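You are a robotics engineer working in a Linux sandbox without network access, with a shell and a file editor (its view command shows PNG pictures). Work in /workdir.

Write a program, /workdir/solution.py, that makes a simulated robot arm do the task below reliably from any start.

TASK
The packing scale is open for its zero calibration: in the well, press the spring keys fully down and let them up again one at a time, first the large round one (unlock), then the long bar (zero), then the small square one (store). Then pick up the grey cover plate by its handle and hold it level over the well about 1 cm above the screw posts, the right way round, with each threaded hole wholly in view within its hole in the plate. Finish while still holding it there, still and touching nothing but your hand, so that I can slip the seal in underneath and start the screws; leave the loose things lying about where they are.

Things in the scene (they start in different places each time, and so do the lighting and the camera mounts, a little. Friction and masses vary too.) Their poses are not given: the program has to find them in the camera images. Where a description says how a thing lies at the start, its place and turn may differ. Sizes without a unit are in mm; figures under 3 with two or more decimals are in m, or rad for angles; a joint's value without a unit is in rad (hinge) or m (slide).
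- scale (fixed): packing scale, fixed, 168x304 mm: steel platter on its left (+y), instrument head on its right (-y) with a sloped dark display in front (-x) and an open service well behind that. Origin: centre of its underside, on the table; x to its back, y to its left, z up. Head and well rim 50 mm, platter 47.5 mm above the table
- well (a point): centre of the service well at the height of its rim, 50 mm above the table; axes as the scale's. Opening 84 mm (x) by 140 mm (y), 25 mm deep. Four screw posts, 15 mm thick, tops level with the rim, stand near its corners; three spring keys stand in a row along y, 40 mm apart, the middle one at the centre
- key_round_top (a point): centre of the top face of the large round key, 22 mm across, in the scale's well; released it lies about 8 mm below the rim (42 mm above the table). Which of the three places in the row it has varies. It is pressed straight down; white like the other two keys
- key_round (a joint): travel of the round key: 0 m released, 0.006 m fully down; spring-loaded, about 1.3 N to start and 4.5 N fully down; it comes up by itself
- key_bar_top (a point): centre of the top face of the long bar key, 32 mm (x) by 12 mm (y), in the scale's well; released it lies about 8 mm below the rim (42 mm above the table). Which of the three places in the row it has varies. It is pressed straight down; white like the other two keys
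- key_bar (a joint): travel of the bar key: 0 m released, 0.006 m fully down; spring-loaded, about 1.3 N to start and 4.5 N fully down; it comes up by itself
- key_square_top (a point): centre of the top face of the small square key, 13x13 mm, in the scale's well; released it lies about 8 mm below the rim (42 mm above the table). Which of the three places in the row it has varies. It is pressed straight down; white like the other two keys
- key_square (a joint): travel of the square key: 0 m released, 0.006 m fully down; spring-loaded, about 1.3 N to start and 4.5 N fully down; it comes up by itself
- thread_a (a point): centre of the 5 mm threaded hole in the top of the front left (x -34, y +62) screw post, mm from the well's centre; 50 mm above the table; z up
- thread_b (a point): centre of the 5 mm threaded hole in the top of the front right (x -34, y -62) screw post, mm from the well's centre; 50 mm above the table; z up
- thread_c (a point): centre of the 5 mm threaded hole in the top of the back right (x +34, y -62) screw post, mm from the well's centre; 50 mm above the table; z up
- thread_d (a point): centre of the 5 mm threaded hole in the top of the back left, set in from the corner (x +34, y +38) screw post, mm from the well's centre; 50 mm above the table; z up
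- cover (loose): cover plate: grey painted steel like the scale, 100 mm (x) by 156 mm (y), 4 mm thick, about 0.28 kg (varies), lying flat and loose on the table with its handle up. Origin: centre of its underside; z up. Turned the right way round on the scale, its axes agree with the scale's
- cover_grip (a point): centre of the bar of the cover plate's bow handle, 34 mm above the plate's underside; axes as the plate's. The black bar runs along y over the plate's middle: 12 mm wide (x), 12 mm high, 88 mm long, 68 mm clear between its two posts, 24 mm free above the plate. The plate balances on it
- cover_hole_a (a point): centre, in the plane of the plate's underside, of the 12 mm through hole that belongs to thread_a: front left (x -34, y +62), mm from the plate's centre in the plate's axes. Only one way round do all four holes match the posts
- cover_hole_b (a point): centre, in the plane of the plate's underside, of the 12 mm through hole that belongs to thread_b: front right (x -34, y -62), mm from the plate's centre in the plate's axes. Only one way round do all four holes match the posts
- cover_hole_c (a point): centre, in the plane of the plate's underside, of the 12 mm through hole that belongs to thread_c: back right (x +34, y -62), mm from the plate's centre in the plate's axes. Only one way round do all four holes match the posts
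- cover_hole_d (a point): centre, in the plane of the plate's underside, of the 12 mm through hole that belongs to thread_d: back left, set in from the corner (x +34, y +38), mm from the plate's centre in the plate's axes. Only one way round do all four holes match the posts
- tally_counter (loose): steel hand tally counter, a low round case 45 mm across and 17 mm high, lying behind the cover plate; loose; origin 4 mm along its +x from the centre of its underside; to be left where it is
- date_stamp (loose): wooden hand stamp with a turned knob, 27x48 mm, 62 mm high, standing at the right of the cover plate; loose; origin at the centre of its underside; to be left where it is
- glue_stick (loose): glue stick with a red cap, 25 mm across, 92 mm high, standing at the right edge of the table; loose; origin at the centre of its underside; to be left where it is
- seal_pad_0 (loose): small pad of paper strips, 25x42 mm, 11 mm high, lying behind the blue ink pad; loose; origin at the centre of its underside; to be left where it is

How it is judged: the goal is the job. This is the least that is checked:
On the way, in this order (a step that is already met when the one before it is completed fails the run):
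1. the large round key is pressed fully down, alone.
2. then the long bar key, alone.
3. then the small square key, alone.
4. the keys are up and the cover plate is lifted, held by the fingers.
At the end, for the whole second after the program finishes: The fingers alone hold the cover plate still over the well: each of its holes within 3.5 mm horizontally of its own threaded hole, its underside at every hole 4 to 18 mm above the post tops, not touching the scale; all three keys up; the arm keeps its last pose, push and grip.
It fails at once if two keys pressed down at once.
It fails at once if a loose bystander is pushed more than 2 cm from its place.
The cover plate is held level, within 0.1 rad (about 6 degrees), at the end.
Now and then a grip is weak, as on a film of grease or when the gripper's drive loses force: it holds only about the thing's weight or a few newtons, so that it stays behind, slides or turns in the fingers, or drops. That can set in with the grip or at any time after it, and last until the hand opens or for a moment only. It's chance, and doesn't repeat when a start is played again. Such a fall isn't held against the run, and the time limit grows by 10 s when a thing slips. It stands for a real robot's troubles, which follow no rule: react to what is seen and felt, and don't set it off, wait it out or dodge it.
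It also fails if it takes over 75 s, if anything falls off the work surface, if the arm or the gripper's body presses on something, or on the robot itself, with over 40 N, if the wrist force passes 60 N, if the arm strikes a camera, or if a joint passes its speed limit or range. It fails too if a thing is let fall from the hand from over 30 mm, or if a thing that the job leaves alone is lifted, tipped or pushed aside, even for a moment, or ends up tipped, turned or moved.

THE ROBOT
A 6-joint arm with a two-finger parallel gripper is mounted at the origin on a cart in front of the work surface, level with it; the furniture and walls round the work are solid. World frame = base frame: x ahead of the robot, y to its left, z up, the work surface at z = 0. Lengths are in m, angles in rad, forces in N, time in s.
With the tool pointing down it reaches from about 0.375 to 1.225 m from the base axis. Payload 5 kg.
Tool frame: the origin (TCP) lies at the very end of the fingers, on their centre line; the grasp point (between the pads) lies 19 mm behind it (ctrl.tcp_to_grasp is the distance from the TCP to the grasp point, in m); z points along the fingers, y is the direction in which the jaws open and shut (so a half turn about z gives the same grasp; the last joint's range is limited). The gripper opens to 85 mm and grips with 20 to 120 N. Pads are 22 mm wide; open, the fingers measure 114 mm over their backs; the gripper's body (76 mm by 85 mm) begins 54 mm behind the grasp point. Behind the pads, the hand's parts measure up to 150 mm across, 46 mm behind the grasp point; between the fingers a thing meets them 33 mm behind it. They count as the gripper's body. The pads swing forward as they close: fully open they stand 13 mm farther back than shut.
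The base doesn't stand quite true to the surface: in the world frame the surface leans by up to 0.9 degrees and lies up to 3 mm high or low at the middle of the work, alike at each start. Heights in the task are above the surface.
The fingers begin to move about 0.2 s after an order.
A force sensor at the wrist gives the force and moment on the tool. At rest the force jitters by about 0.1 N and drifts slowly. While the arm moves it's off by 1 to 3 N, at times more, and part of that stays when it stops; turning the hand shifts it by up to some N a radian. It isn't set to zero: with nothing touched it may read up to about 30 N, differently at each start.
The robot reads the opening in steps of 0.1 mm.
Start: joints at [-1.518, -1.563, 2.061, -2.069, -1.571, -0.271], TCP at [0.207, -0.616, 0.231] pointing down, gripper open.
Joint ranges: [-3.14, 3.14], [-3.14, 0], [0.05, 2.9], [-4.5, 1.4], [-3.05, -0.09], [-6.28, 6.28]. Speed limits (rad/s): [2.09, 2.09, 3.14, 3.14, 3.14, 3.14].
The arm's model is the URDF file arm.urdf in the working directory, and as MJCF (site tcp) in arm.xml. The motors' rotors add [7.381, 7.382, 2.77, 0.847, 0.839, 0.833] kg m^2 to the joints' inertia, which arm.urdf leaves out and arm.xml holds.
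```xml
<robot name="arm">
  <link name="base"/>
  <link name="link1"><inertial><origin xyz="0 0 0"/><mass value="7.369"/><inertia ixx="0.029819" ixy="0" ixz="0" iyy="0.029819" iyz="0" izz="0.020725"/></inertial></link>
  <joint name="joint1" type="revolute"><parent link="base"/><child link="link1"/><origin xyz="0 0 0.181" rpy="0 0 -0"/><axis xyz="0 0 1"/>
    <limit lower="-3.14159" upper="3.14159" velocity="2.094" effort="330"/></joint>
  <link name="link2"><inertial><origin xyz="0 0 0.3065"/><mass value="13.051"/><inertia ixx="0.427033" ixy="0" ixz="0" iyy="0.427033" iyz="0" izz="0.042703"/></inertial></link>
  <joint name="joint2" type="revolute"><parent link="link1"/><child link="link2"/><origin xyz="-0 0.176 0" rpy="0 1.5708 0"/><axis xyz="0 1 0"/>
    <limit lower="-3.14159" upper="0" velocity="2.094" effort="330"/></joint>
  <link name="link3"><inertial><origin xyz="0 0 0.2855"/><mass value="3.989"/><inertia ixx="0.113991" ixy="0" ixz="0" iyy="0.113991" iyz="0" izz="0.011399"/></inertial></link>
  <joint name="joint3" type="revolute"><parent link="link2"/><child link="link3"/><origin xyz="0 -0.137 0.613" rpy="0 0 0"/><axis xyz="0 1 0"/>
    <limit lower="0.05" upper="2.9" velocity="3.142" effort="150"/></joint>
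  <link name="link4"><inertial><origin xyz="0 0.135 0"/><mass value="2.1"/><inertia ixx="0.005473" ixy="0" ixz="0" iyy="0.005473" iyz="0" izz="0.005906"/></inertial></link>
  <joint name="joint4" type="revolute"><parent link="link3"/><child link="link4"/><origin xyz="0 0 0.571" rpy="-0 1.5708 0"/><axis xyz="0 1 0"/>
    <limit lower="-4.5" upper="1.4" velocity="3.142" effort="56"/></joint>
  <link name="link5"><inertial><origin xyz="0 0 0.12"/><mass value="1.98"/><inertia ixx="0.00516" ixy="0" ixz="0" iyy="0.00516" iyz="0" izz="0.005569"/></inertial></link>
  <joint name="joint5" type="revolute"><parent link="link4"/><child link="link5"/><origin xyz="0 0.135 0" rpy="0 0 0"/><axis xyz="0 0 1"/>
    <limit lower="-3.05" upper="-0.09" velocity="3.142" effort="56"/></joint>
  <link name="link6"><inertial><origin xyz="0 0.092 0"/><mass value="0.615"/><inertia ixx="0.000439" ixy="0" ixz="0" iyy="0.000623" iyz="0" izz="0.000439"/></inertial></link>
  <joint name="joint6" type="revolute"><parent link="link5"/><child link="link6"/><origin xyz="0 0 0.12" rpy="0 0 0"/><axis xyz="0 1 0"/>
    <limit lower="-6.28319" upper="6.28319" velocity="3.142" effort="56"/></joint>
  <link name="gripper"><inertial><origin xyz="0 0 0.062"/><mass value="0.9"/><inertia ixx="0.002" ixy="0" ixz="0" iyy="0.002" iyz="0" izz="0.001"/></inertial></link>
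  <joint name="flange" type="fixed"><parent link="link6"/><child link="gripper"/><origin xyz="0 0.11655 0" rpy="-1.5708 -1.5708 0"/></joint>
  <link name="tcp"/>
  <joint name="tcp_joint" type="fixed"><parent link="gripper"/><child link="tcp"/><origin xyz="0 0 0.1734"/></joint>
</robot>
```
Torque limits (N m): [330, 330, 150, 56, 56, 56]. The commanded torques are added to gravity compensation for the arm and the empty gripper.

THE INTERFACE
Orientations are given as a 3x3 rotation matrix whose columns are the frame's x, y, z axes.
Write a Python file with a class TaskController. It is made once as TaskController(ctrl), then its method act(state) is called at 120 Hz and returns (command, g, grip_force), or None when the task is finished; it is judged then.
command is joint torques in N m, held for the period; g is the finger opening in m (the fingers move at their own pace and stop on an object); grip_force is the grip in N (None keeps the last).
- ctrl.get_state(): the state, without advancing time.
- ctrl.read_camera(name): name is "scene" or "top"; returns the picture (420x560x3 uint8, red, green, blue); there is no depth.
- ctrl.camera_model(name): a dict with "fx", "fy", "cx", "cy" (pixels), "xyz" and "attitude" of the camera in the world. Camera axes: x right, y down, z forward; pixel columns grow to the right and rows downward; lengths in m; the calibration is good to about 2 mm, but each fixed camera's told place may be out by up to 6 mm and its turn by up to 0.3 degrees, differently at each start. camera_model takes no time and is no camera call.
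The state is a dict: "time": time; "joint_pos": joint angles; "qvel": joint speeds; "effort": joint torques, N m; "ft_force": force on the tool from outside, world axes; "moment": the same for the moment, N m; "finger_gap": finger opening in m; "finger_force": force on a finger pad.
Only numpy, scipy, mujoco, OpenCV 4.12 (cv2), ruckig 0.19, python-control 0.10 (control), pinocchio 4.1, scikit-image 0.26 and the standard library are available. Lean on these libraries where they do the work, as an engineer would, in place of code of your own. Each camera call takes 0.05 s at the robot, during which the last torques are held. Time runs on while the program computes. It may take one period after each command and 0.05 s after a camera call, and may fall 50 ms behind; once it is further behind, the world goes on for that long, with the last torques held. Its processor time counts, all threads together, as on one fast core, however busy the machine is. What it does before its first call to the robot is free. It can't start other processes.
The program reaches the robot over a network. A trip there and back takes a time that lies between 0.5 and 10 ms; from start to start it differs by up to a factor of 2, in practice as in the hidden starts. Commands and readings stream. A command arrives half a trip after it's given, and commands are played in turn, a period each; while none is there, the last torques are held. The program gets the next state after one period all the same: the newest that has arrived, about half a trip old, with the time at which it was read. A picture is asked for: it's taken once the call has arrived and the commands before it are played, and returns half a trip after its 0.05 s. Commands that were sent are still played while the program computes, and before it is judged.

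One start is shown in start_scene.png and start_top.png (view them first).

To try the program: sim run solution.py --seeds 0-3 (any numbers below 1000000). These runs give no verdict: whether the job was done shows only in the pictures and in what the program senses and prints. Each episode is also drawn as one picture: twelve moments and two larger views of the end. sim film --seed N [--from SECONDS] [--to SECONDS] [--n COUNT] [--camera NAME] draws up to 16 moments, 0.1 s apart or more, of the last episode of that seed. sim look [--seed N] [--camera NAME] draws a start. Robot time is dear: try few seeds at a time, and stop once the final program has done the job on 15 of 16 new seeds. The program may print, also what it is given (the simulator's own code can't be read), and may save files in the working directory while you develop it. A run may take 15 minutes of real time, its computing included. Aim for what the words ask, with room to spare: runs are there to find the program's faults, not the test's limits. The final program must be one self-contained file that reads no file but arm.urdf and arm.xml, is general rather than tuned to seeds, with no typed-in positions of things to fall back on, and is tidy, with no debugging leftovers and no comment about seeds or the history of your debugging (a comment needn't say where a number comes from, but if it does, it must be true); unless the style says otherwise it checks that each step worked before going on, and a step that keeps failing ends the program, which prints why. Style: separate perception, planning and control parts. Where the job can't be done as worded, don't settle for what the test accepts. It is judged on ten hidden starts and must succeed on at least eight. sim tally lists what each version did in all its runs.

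```bash
cd /workdir; ls -la; cat arm.xml; sim --help; nproc
```

View /workdir/start_scene.png

View /workdir/start_top.png

```text
total 704
drwxr-xr-x  3 agent agent   4096 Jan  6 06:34 .
drwxr-xr-x 23 root  root    4096 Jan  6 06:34 ..
-rw-r--r--  1 agent agent   2861 Jan  1  1970 arm.urdf
-rw-r--r--  1 agent agent   1916 Jan  1  1970 arm.xml
drwxr-xr-x  2 agent agent   4096 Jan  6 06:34 pics
-rw-r--r--  1 agent agent 350712 Jan  1  1970 start_scene.png
-rw-r--r--  1 agent agent 345732 Jan  1  1970 start_top.png
<mujoco model="arm">
  <compiler angle="radian" eulerseq="XYZ"/>
  <worldbody>
    <body name="link1" pos="0 0 0.181" euler="0 0 -0">
      <joint name="joint1" axis="0 0 1" range="-3.14159 3.14159" armature="7.38"/>
      <inertial pos="0 0 0" mass="7.369" fullinertia="0.029819 0.029819 0.020725 0 0 0"/>
      <body name="link2" pos="-0 0.176 0" euler="0 1.5708 0">
        <joint name="joint2" axis="0 1 0" range="-3.14159 0" armature="7.38"/>
        <inertial pos="0 0 0.3065" mass="13.051" fullinertia="0.427033 0.427033 0.042703 0 0 0"/>
        <body name="link3" pos="0 -0.137 0.613" euler="0 0 0">
          <joint name="joint3" axis="0 1 0" range="0.05 2.9" armature="2.77"/>
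          <inertial pos="0 0 0.2855" mass="3.989" fullinertia="0.113991 0.113991 0.011399 0 0 0"/>
          <body name="link4" pos="0 0 0.571" euler="-0 1.5708 0">
            <joint name="joint4" axis="0 1 0" range="-4.5 1.4" armature="0.847"/>
            <inertial pos="0 0.135 0" mass="2.1" fullinertia="0.005473 0.005473 0.005906 0 0 0"/>
            <body name="link5" pos="0 0.135 0" euler="0 0 0">
              <joint name="joint5" axis="0 0 1" range="-3.05 -0.09" armature="0.839"/>
              <inertial pos="0 0 0.12" mass="1.98" fullinertia="0.00516 0.00516 0.005569 0 0 0"/>
              <body name="link6" pos="0 0 0.12" euler="0 0 0">
                <joint name="joint6" axis="0 1 0" range="-6.28319 6.28319" armature="0.833"/>
                <inertial pos="0 0.092 0" mass="0.615" fullinertia="0.000439 0.000623 0.000439 0 0 0"/>
                <body name="gripper" pos="0 0.11655 0" euler="-1.5708 -1.5708 0">
                  <inertial pos="0 0 0.062" mass="0.9" diaginertia="0.002 0.002 0.001"/>
                  <site name="tcp" pos="0 0 0.1734"/>
                </body>
              </body>
            </body>
          </body>
        </body>
      </body>
    </body>
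  </worldbody>
</mujoco>usage: sim [-h] {run,look,film,tally} ...

positional arguments:
  {run,look,film,tally}

options:
  -h, --help            show this help message and exit
4
```

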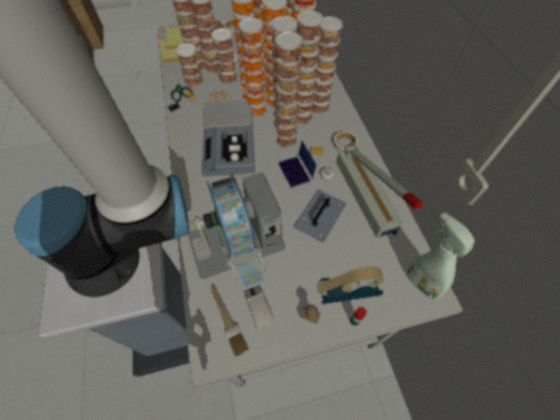

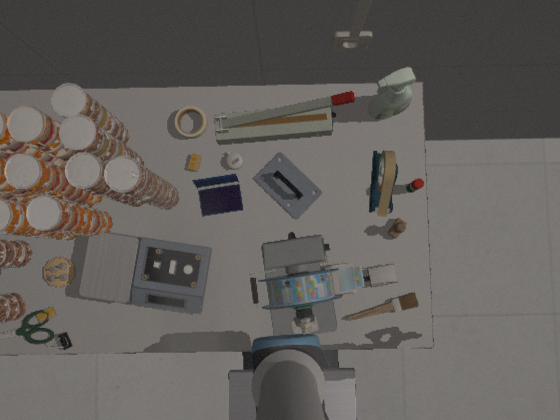

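```bash
cd /workdir; sim run -h; sim look -h; sim film -h; ls pics; cat arm.urdf | head -5
python -c "
import cv2
a=cv2.imread('start_top.png');print(a.shape)
cv2.imwrite('/tmp/a.png',cv2.resize(a[130:330,60:340],None,fx=5,fy=5,interpolation=cv2.INTER_CUBIC))
a=cv2.imread('start_scene.png')
cv2.imwrite('/tmp/b.png',cv2.resize(a[80:260,170:380],None,fx=6,fy=6,interpolation=cv2.INTER_CUBIC))
"
```

View /tmp/a.png

View /tmp/b.png

```text
usage: sim run [-h] [--seeds SEEDS] [--film] program

positional arguments:
  program

options:
  -h, --help     show this help message and exit
  --seeds SEEDS
  --film
usage: sim look [-h] [--seed SEED] [--camera CAMERA]

options:
  -h, --help       show this help message and exit
  --seed SEED
  --camera CAMERA
usage: sim film [-h] [--seed SEED] [--from START] [--to STOP] [--n N]
                [--camera CAMERA]

options:
  -h, --help       show this help message and exit
  --seed SEED
  --from START
  --to STOP
  --n N
  --camera CAMERA
<robot name="arm">
  <link name="base"/>
  <link name="link1"><inertial><origin xyz="0 0 0"/><mass value="7.369"/><inertia ixx="0.029819" ixy="0" ixz="0" iyy="0.029819" iyz="0" izz="0.020725"/></inertial></link>
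  <joint name="joint1" type="revolute"><parent link="base"/><child link="link1"/><origin xyz="0 0 0.181" rpy="0 0 -0"/><axis xyz="0 0 1"/>
    <limit lower="-3.14159" upper="3.14159" velocity="2.094" effort="330"/></joint>
(420, 560, 3)
```

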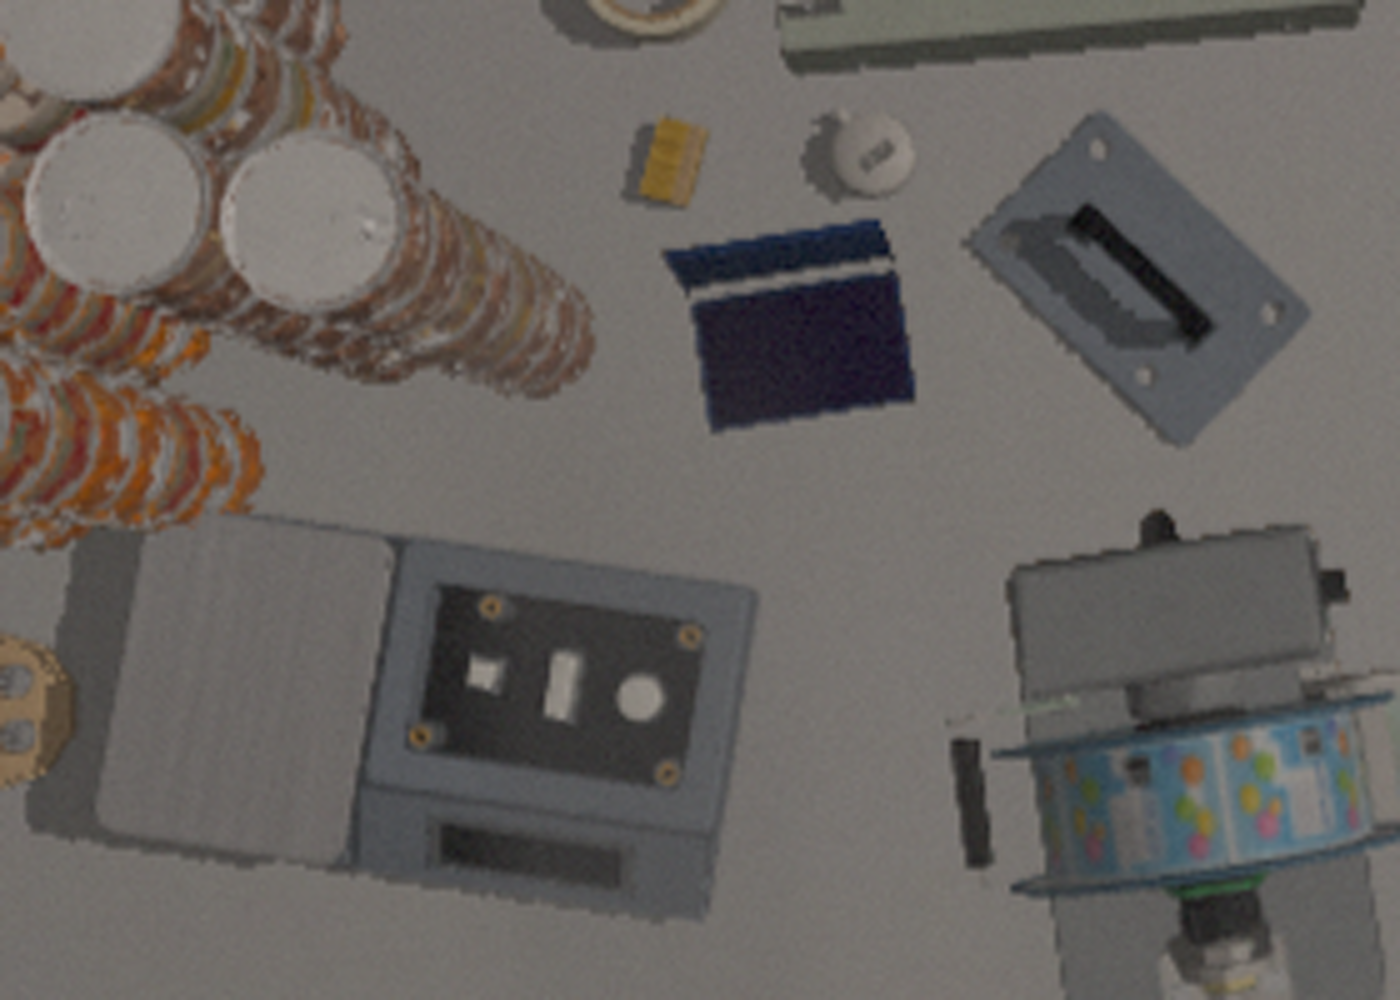

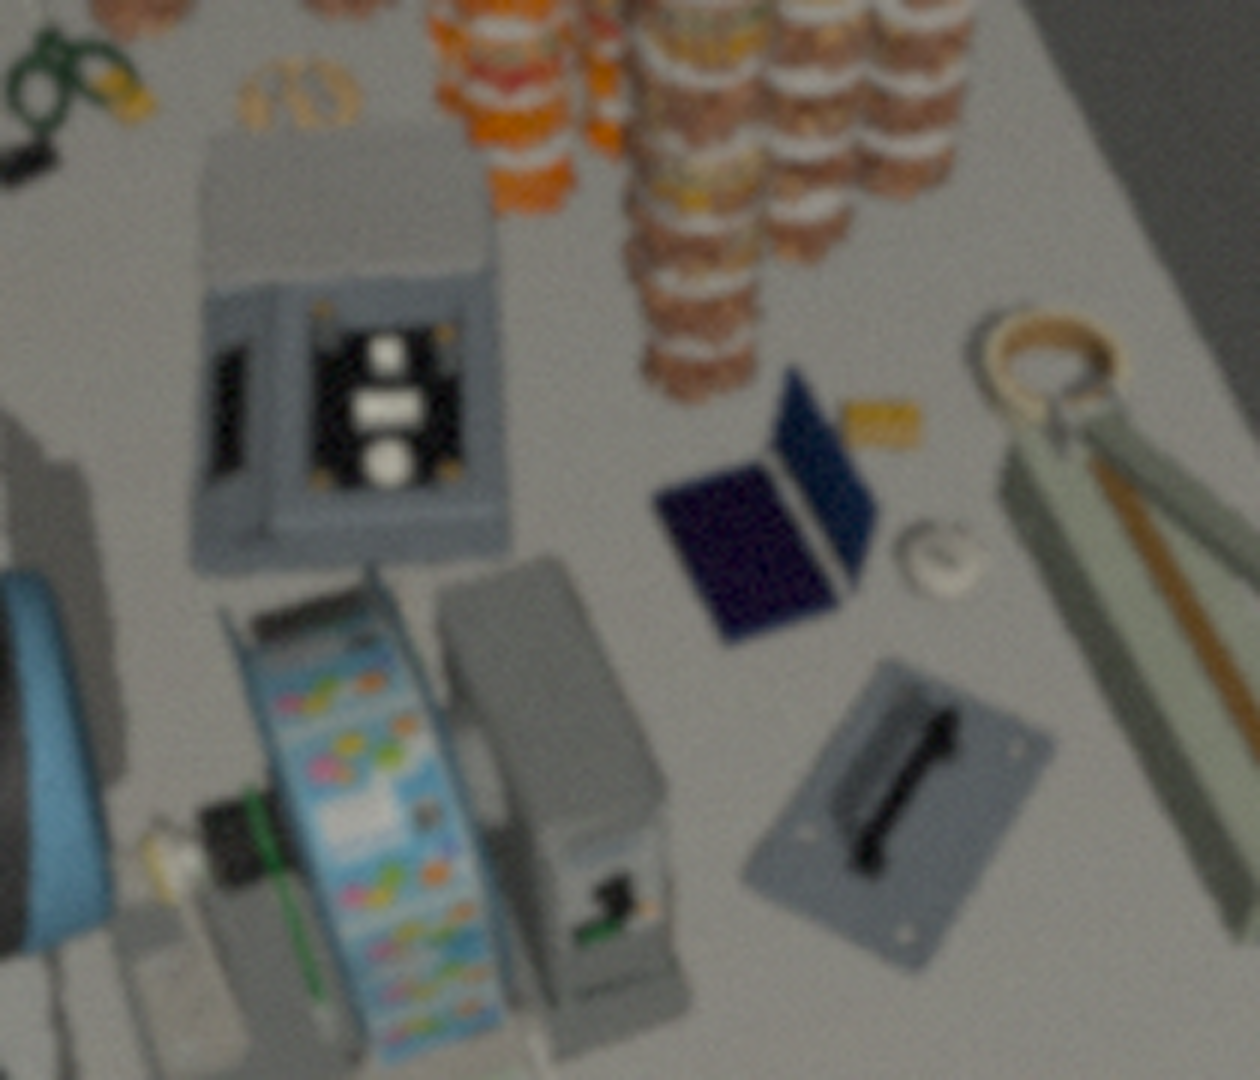

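```bash
cd /workdir; for s in 0 1 2 3 4 5; do sim look --seed $s --camera top; sim look --seed $s --camera scene; done; sim look --seed 1; ls pics; sim tally
```

```text
picture: /workdir/pics/look_1.png
picture: /workdir/pics/look_2.png
picture: /workdir/pics/look_3.png
picture: /workdir/pics/look_4.png
picture: /workdir/pics/look_5.png
picture: /workdir/pics/look_6.png
picture: /workdir/pics/look_7.png
picture: /workdir/pics/look_8.png
picture: /workdir/pics/look_9.png
picture: /workdir/pics/look_10.png
picture: /workdir/pics/look_11.png
picture: /workdir/pics/look_12.png
picture: /workdir/pics/look_13.png
look_1.png
look_10.png
look_11.png
look_12.png
look_13.png
look_2.png
look_3.png
look_4.png
look_5.png
look_6.png
look_7.png
look_8.png
look_9.png
no runs yet
```

```bash
cd /workdir; python -c "
import cv2,numpy as np
I=[cv2.imread(f'pics/look_{i}.png') for i in range(1,14)]
print([i.shape for i in I])
cv2.imwrite('/tmp/a.png',np.vstack([np.hstack(I[0:6:2]),np.hstack(I[6:12:2])]))
cv2.imwrite('/tmp/b.png',np.vstack([np.hstack(I[1:6:2]),np.hstack(I[7:12:2])]))
"
```

View /tmp/a.png

View /tmp/b.png

```text
[(420, 560, 3), (420, 560, 3), (420, 560, 3), (420, 560, 3), (420, 560, 3), (420, 560, 3), (420, 560, 3), (420, 560, 3), (420, 560, 3), (420, 560, 3), (420, 560, 3), (420, 560, 3), (420, 560, 3)]
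```

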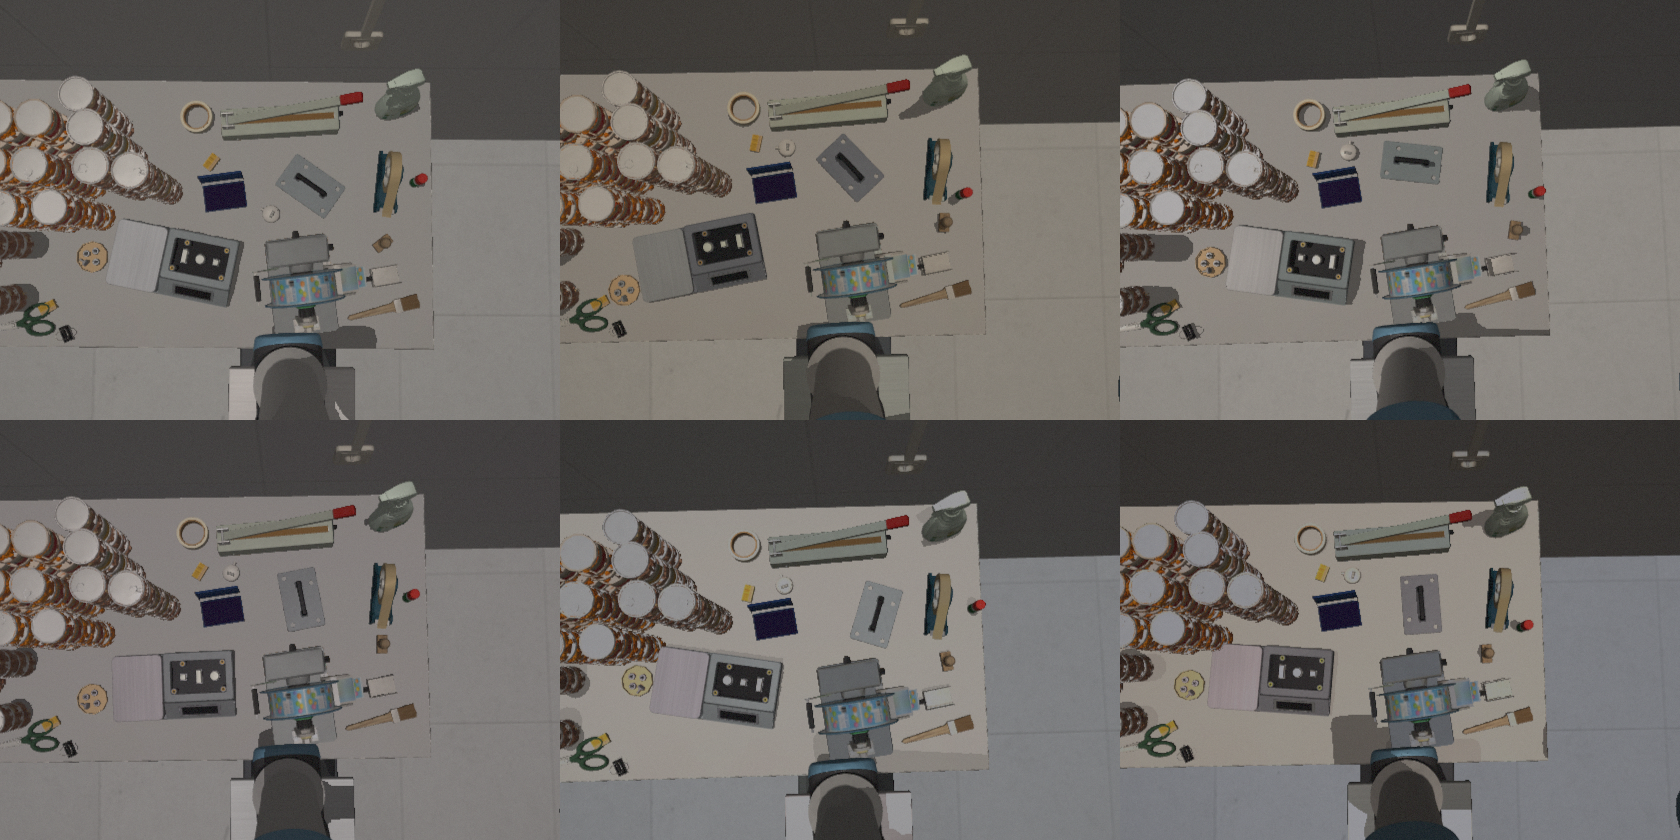

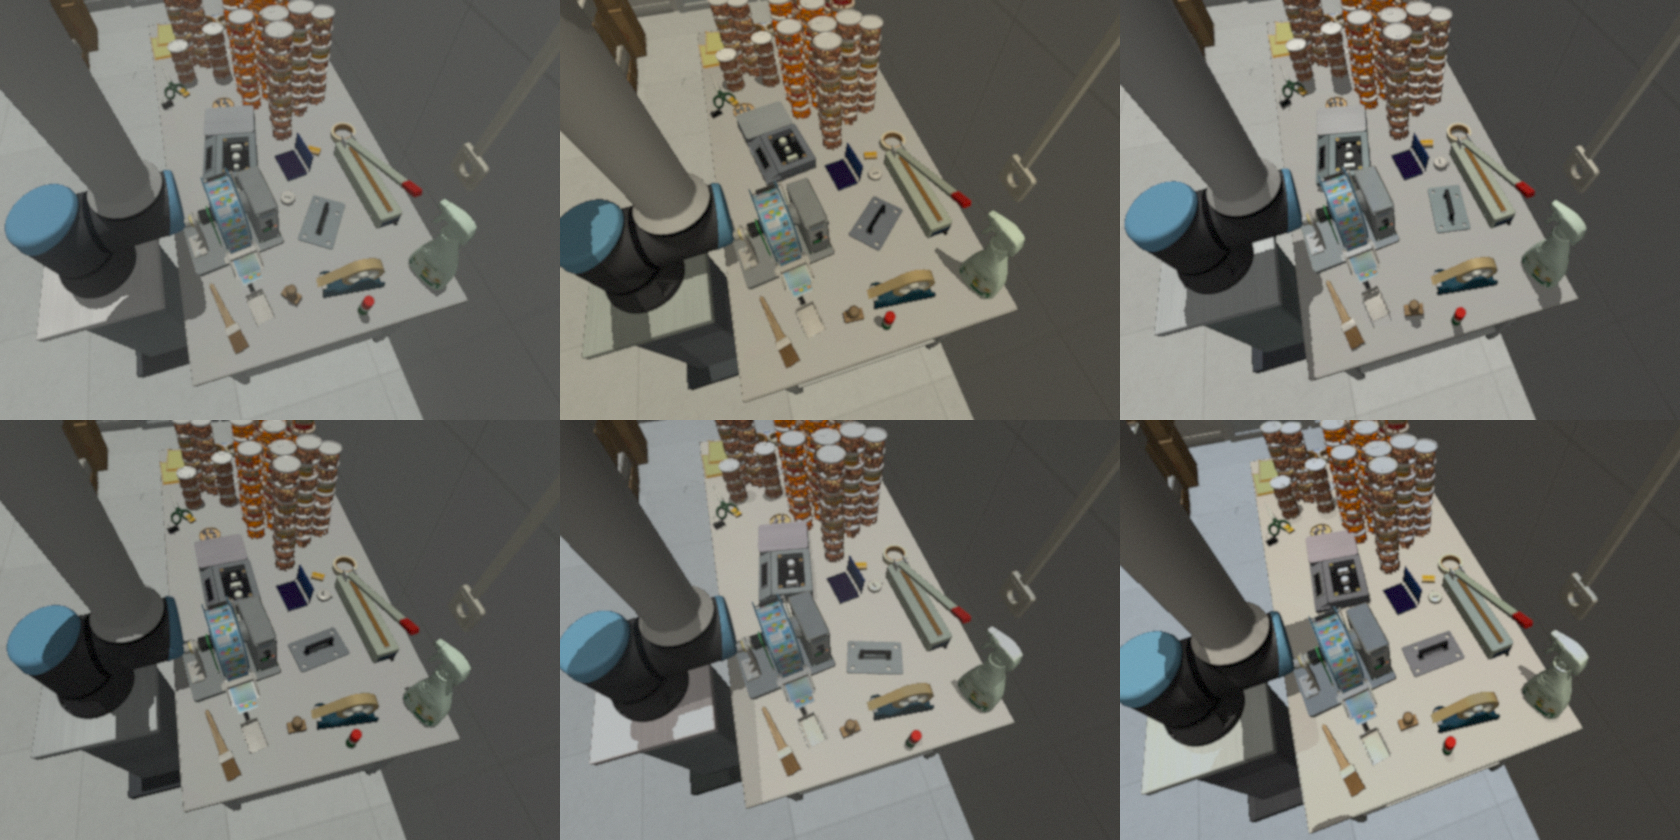

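```bash
cd /workdir; mkdir -p dev data; cat > dev/probe.py <<'E'
import numpy as np, pickle, time, os
class TaskController:
    def __init__(s, ctrl):
        s.c=ctrl; s.n=0; s.d={'top':[], 'scene':[], 'st':[]}
        s.d['cam']={k:ctrl.camera_model(k) for k in ('top','scene')}
        print(s.d['cam'], ctrl.tcp_to_grasp, [a for a in dir(ctrl) if a[0]!='_'])
        st=ctrl.get_state(); s.q0=np.array(st['joint_pos']); print(st)
    def act(s, st):
        s.n+=1; s.d['st'].append(st)
        if s.n%3==0 and s.n<=24:
            k='top' if s.n%6 else 'scene'
            s.d[k].append(s.c.read_camera(k))
        if s.n>26:
            pickle.dump(s.d,open('/workdir/data/p_%d.pkl'%(time.time()*1000),'wb')); return None
        return np.zeros(6),0.085,None
E
sim run dev/probe.py --seeds 0-3; ls data pics
```

```text
seed 0: ran (2.02 s)
  peaks (forces smoothed over 0.04 s; joint_speed as a share of its limit): {'wrist_N': 0.39, 'joint_speed': 0.0}
  printed:
    {'top': {'fx': 533.1972990874443, 'fy': 533.1972990874443, 'cx': 281.659954867178, 'cy': 212.22092410073247, 'xyz': array([0.44594816, 0.0259979 , 1.37526378]), 'attitude': array([[ 0.00268287, -0.99721418,  0.07454315],
           [-0.99999547, -0.00257372,  0.00156024],
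           [-0.00136404, -0.074547  , -0.99721657]])}, 'scene': {'fx': 334.08011386435135, 'fy': 334.08011386435135, 'cx': 284.8863525426068, 'cy': 206.14156336181333, 'xyz': array([ 0.38977247, -0.47672798,  0.8418677 ]), 'attitude': array([[ 0.96049099, -0.24272118,  0.13617447],
           [-0.27789539, -0.80968141,  0.51690441],
           [-0.01520571, -0.53432429, -0.84514279]])}} 0.0187 ['MotionError', 'camera_model', 'get_state', 'read_camera', 'tcp_to_grasp']
    {'time': 0.0, 'joint_pos': array([-1.5180023 , -1.56292072,  2.06204967, -2.06851724, -1.57079924,
           -0.27101327]), 'qvel': array([ 4.99126552e-04, -2.86994712e-04, -1.00799598e-03, -4.19003542e-04,
           -8.28315037e-04, -3.19962780e-05]), 'effort': array([-2.44735635e-01, -4.18648459e+01, -4.14823449e+01, -4.17121972e+00,
           -1.93767503e-02,  2.06001720e-02]), 'ft_force': array([  3.94354396,   7.43150044, -12.43832237]), 'moment': array([ 0.24769174, -0.01565304,  0.07038497]), 'finger_force': 0.0, 'finger_gap': 0.085375}
seed 1: ran (2.02 s)
  peaks (forces smoothed over 0.04 s; joint_speed as a share of its limit): {'wrist_N': 0.39, 'joint_speed': 0.0}
  printed:
    {'top': {'fx': 533.1972990874443, 'fy': 533.1972990874443, 'cx': 281.659954867178, 'cy': 212.22092410073247, 'xyz': array([0.44574445, 0.01532055, 1.37074761]), 'attitude': array([[-0.01932046, -0.99856329,  0.04998068],
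           [-0.99980988,  0.01916474, -0.00359294],
           [ 0.00262991, -0.05004059, -0.99874372]])}, 'scene': {'fx': 334.08011386435135, 'fy': 334.08011386435135, 'cx': 284.8863525426068, 'cy': 206.14156336181333, 'xyz': array([ 0.40593139, -0.45835119,  0.84466305]), 'attitude': array([[ 0.95598621, -0.24555989,  0.16059483],
           [-0.29340092, -0.80471502,  0.51609072],
           [ 0.00250189, -0.54049429, -0.84134396]])}} 0.0187 ['MotionError', 'camera_model', 'get_state', 'read_camera', 'tcp_to_grasp']
    {'time': 0.0, 'joint_pos': array([-1.51799621, -1.56291513,  2.06204117, -2.06852331, -1.57079751,
           -0.27099714]), 'qvel': array([-1.85727976e-04,  1.95779967e-04, -8.61928315e-04, -4.80439731e-05,
            1.07742134e-03,  8.32132862e-04]), 'effort': array([-2.33557286e-01, -4.19324413e+01, -4.14568320e+01, -4.16356446e+00,
            3.75856303e-02,  4.79840708e-02]), 'ft_force': array([ 1.06578725, -7.19018183, -3.21023655]), 'moment': array([0.02793527, 0.00388375, 0.01814048]), 'finger_force': 0.0, 'finger_gap': 0.085375}
seed 2: ran (1.99 s)
  peaks (forces smoothed over 0.04 s; joint_speed as a share of its limit): {'wrist_N': 0.39, 'joint_speed': 0.0}
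  printed:
    {'top': {'fx': 533.1972990874443, 'fy': 533.1972990874443, 'cx': 281.659954867178, 'cy': 212.22092410073247, 'xyz': array([0.43188784, 0.0077111 , 1.3995328 ]), 'attitude': array([[-0.02937631, -0.9969754 ,  0.07195194],
           [-0.99953679,  0.02987186,  0.00582061],
           [-0.00795234, -0.07174762, -0.99739112]])}, 'scene': {'fx': 334.08011386435135, 'fy': 334.08011386435135, 'cx': 284.8863525426068, 'cy': 206.14156336181333, 'xyz': array([ 0.38506925, -0.47705322,  0.85043806]), 'attitude': array([[ 0.96214662, -0.22756682,  0.14995738],
           [-0.27244818, -0.81682564,  0.50849569],
           [ 0.00677229, -0.53010303, -0.84790619]])}} 0.0187 ['MotionError', 'camera_model', 'get_state', 'read_camera', 'tcp_to_grasp']
    {'time': 0.0, 'joint_pos': array([-1.517988  , -1.56291492,  2.06204509, -2.06851781, -1.57080415,
           -0.27099225]), 'qvel': array([-0.00030923, -0.00042255,  0.00061355,  0.0003505 ,  0.00059755,
           -0.00076021]), 'effort': array([-2.44550454e-01, -4.19778797e+01, -4.14843594e+01, -4.17224734e+00,
           -1.46993747e-02, -3.71507289e-02]), 'ft_force': array([ -0.29617168,  -2.65315421, -10.7023126 ]), 'moment': array([ 0.05780677, -0.16059058,  0.03986916]), 'finger_force': 0.0, 'finger_gap': 0.085375}
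seed 3: ran (2.02 s)
  peaks (forces smoothed over 0.04 s; joint_speed as a share of its limit): {'wrist_N': 0.39, 'joint_speed': 0.0}
  printed:
    {'top': {'fx': 533.1972990874443, 'fy': 533.1972990874443, 'cx': 281.659954867178, 'cy': 212.22092410073247, 'xyz': array([0.44716066, 0.00729985, 1.39451652]), 'attitude': array([[-0.01249069, -0.99825087,  0.05778567],
           [-0.99990276,  0.01282797,  0.00546944],
           [-0.00620115, -0.05771174, -0.99831403]])}, 'scene': {'fx': 334.08011386435135, 'fy': 334.08011386435135, 'cx': 284.8863525426068, 'cy': 206.14156336181333, 'xyz': array([ 0.39460305, -0.46538976,  0.85477898]), 'attitude': array([[ 0.97224911, -0.18593236,  0.14198883],
           [-0.23316974, -0.81959801,  0.52334595],
           [ 0.01906682, -0.54193013, -0.84020723]])}} 0.0187 ['MotionError', 'camera_model', 'get_state', 'read_camera', 'tcp_to_grasp']
    {'time': 0.0, 'joint_pos': array([-1.51799391, -1.56291602,  2.062039  , -2.06851851, -1.57078931,
           -0.27100035]), 'qvel': array([-4.72325422e-04,  5.16022239e-04,  9.21541463e-05,  5.47637009e-04,
           -1.98183529e-04, -5.27639720e-04]), 'effort': array([-2.87694334e-01, -4.20542207e+01, -4.14959724e+01, -4.11441567e+00,
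            9.62552867e-03, -7.41129138e-03]), 'ft_force': array([3.53978931, 0.06252886, 0.48050479]), 'moment': array([-0.01212743, -0.0443171 ,  0.03590798]), 'finger_force': 0.0, 'finger_gap': 0.085375}
seed 0 drawn, picture: /workdir/pics/film_4_0.png
seed 1 drawn, picture: /workdir/pics/film_4_1.png
seed 2 drawn, picture: /workdir/pics/film_4_2.png
seed 3 drawn, picture: /workdir/pics/film_4_3.png
4 run
data:
p_1799217384898.pkl
p_1799217384967.pkl
p_1799217385124.pkl
p_1799217385431.pkl

pics:
film_4_0.png
film_4_1.png
film_4_2.png
film_4_3.png
look_1.png
look_10.png
look_11.png
look_12.png
look_13.png
look_2.png
look_3.png
look_4.png
look_5.png
look_6.png
look_7.png
look_8.png
look_9.png
```

View /workdir/pics/film_4_0.png

```bash
cd /workdir; cat > dev/v.py <<'E'
import pickle,glob,numpy as np,cv2
rows=[]
for f in sorted(glob.glob('data/p_*')):
    d=pickle.load(open(f,'rb'))
    T=np.array(d['top'],float);S=np.array(d['scene'],float)
    print(d['cam']['top']['xyz'],T.std(0).mean(),S.std(0).mean(),T.mean((1,2,3)), np.round([s['time'] for s in d['st']],4))
    rows.append(cv2.resize(T.mean(0)[130:320,120:360,::-1],None,fx=4,fy=4,interpolation=cv2.INTER_NEAREST))
cv2.imwrite('/tmp/a.png',np.vstack([np.hstack(rows[:2]),np.hstack(rows[2:])])*1.3)
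E
python dev/v.py
```

View /tmp/a.png

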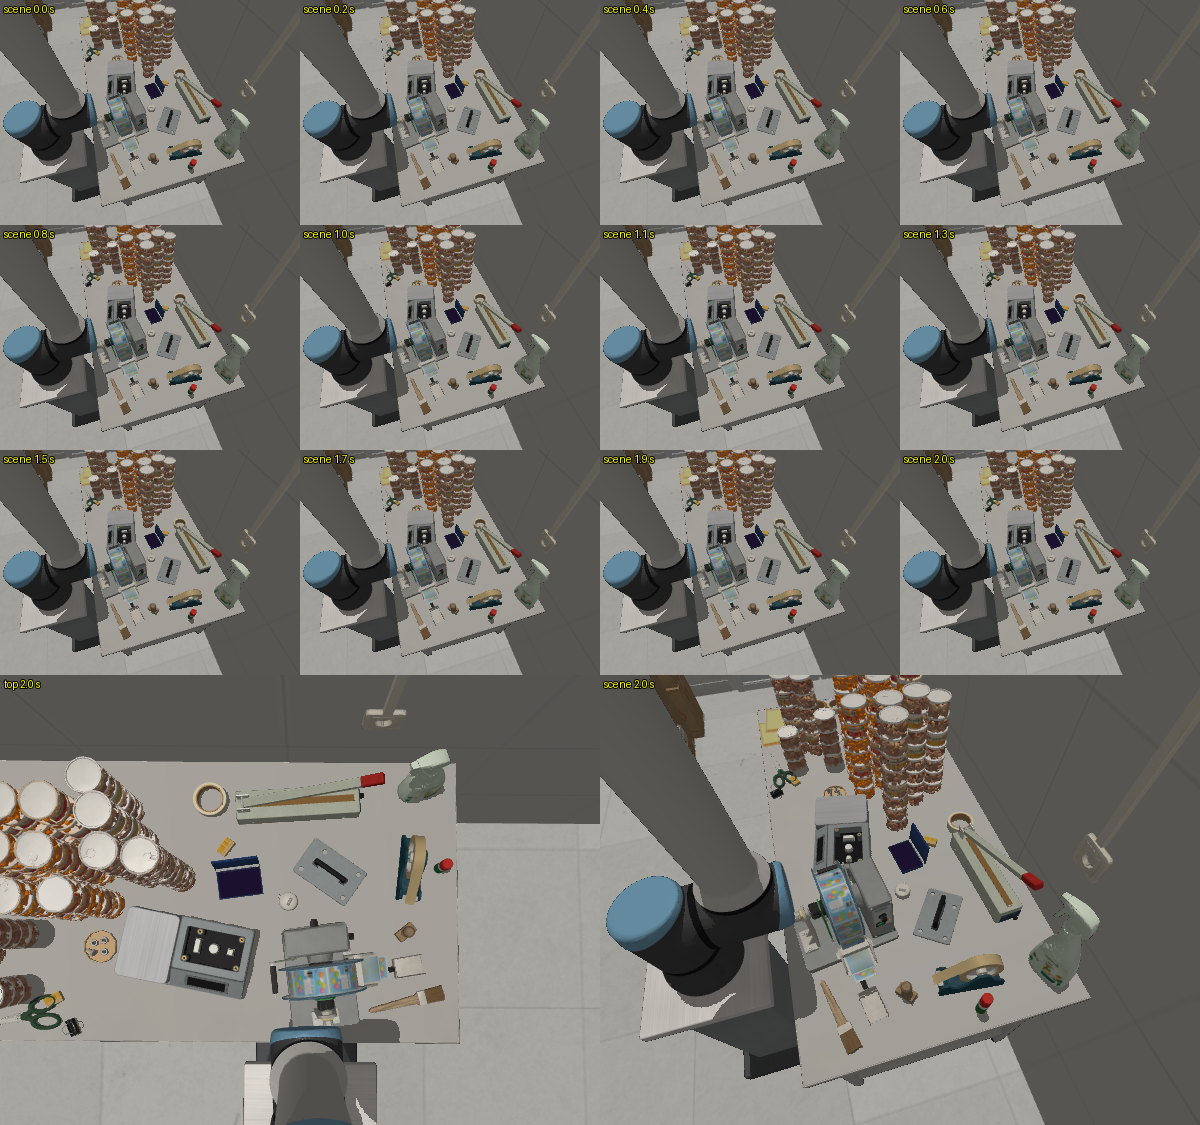

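```text
[0.44594816 0.0259979  1.37526378] 1.3288081723165315 1.3947786288267274 [107.98112387 107.98206633 107.9780924  107.97683815] [0.     0.0083 0.0167 0.0833 0.0917 0.1    0.1667 0.175  0.1833 0.2583
 0.2667 0.275  0.35   0.3583 0.3667 0.4417 0.45   0.4583 0.525  0.5333
 0.5417 0.6083 0.6167 0.625  0.7    0.7083 0.7167]
[0.44574445 0.01532055 1.37074761] 1.3793607266797274 1.4642586437118121 [103.21353883 103.21455924 103.21163832 103.21663265] [0.     0.0083 0.0167 0.0917 0.1    0.1083 0.1833 0.1917 0.2    0.2667
 0.275  0.2833 0.35   0.3583 0.3667 0.4333 0.4417 0.45   0.5167 0.525
 0.5333 0.6083 0.6167 0.625  0.7    0.7083 0.7167]
[0.44716066 0.00729985 1.39451652] 1.3505393648608828 1.4874158226046217 [105.39043226 105.39038549 105.39141582 105.39426587] [0.     0.0083 0.0167 0.0833 0.0917 0.1    0.1667 0.175  0.1833 0.2583
 0.2667 0.275  0.35   0.3583 0.3667 0.4417 0.45   0.4583 0.525  0.5333
 0.5417 0.6083 0.6167 0.625  0.7    0.7083 0.7167]
[0.43188784 0.0077111  1.3995328 ] 1.389058329052836 1.4729939105908458 [106.57421485 106.57463152 106.57118906 106.57258787] [0.     0.0083 0.0167 0.0833 0.0917 0.1    0.1667 0.175  0.1833 0.25
 0.2583 0.2667 0.3333 0.3417 0.35   0.4167 0.425  0.4333 0.5    0.5083
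 0.5167 0.5833 0.5917 0.6    0.6667 0.675  0.6833]
[ WARN:0@0.543] global loadsave.cpp:1063 imwrite_ Unsupported depth image for selected encoder is fallbacked to CV_8U.
```

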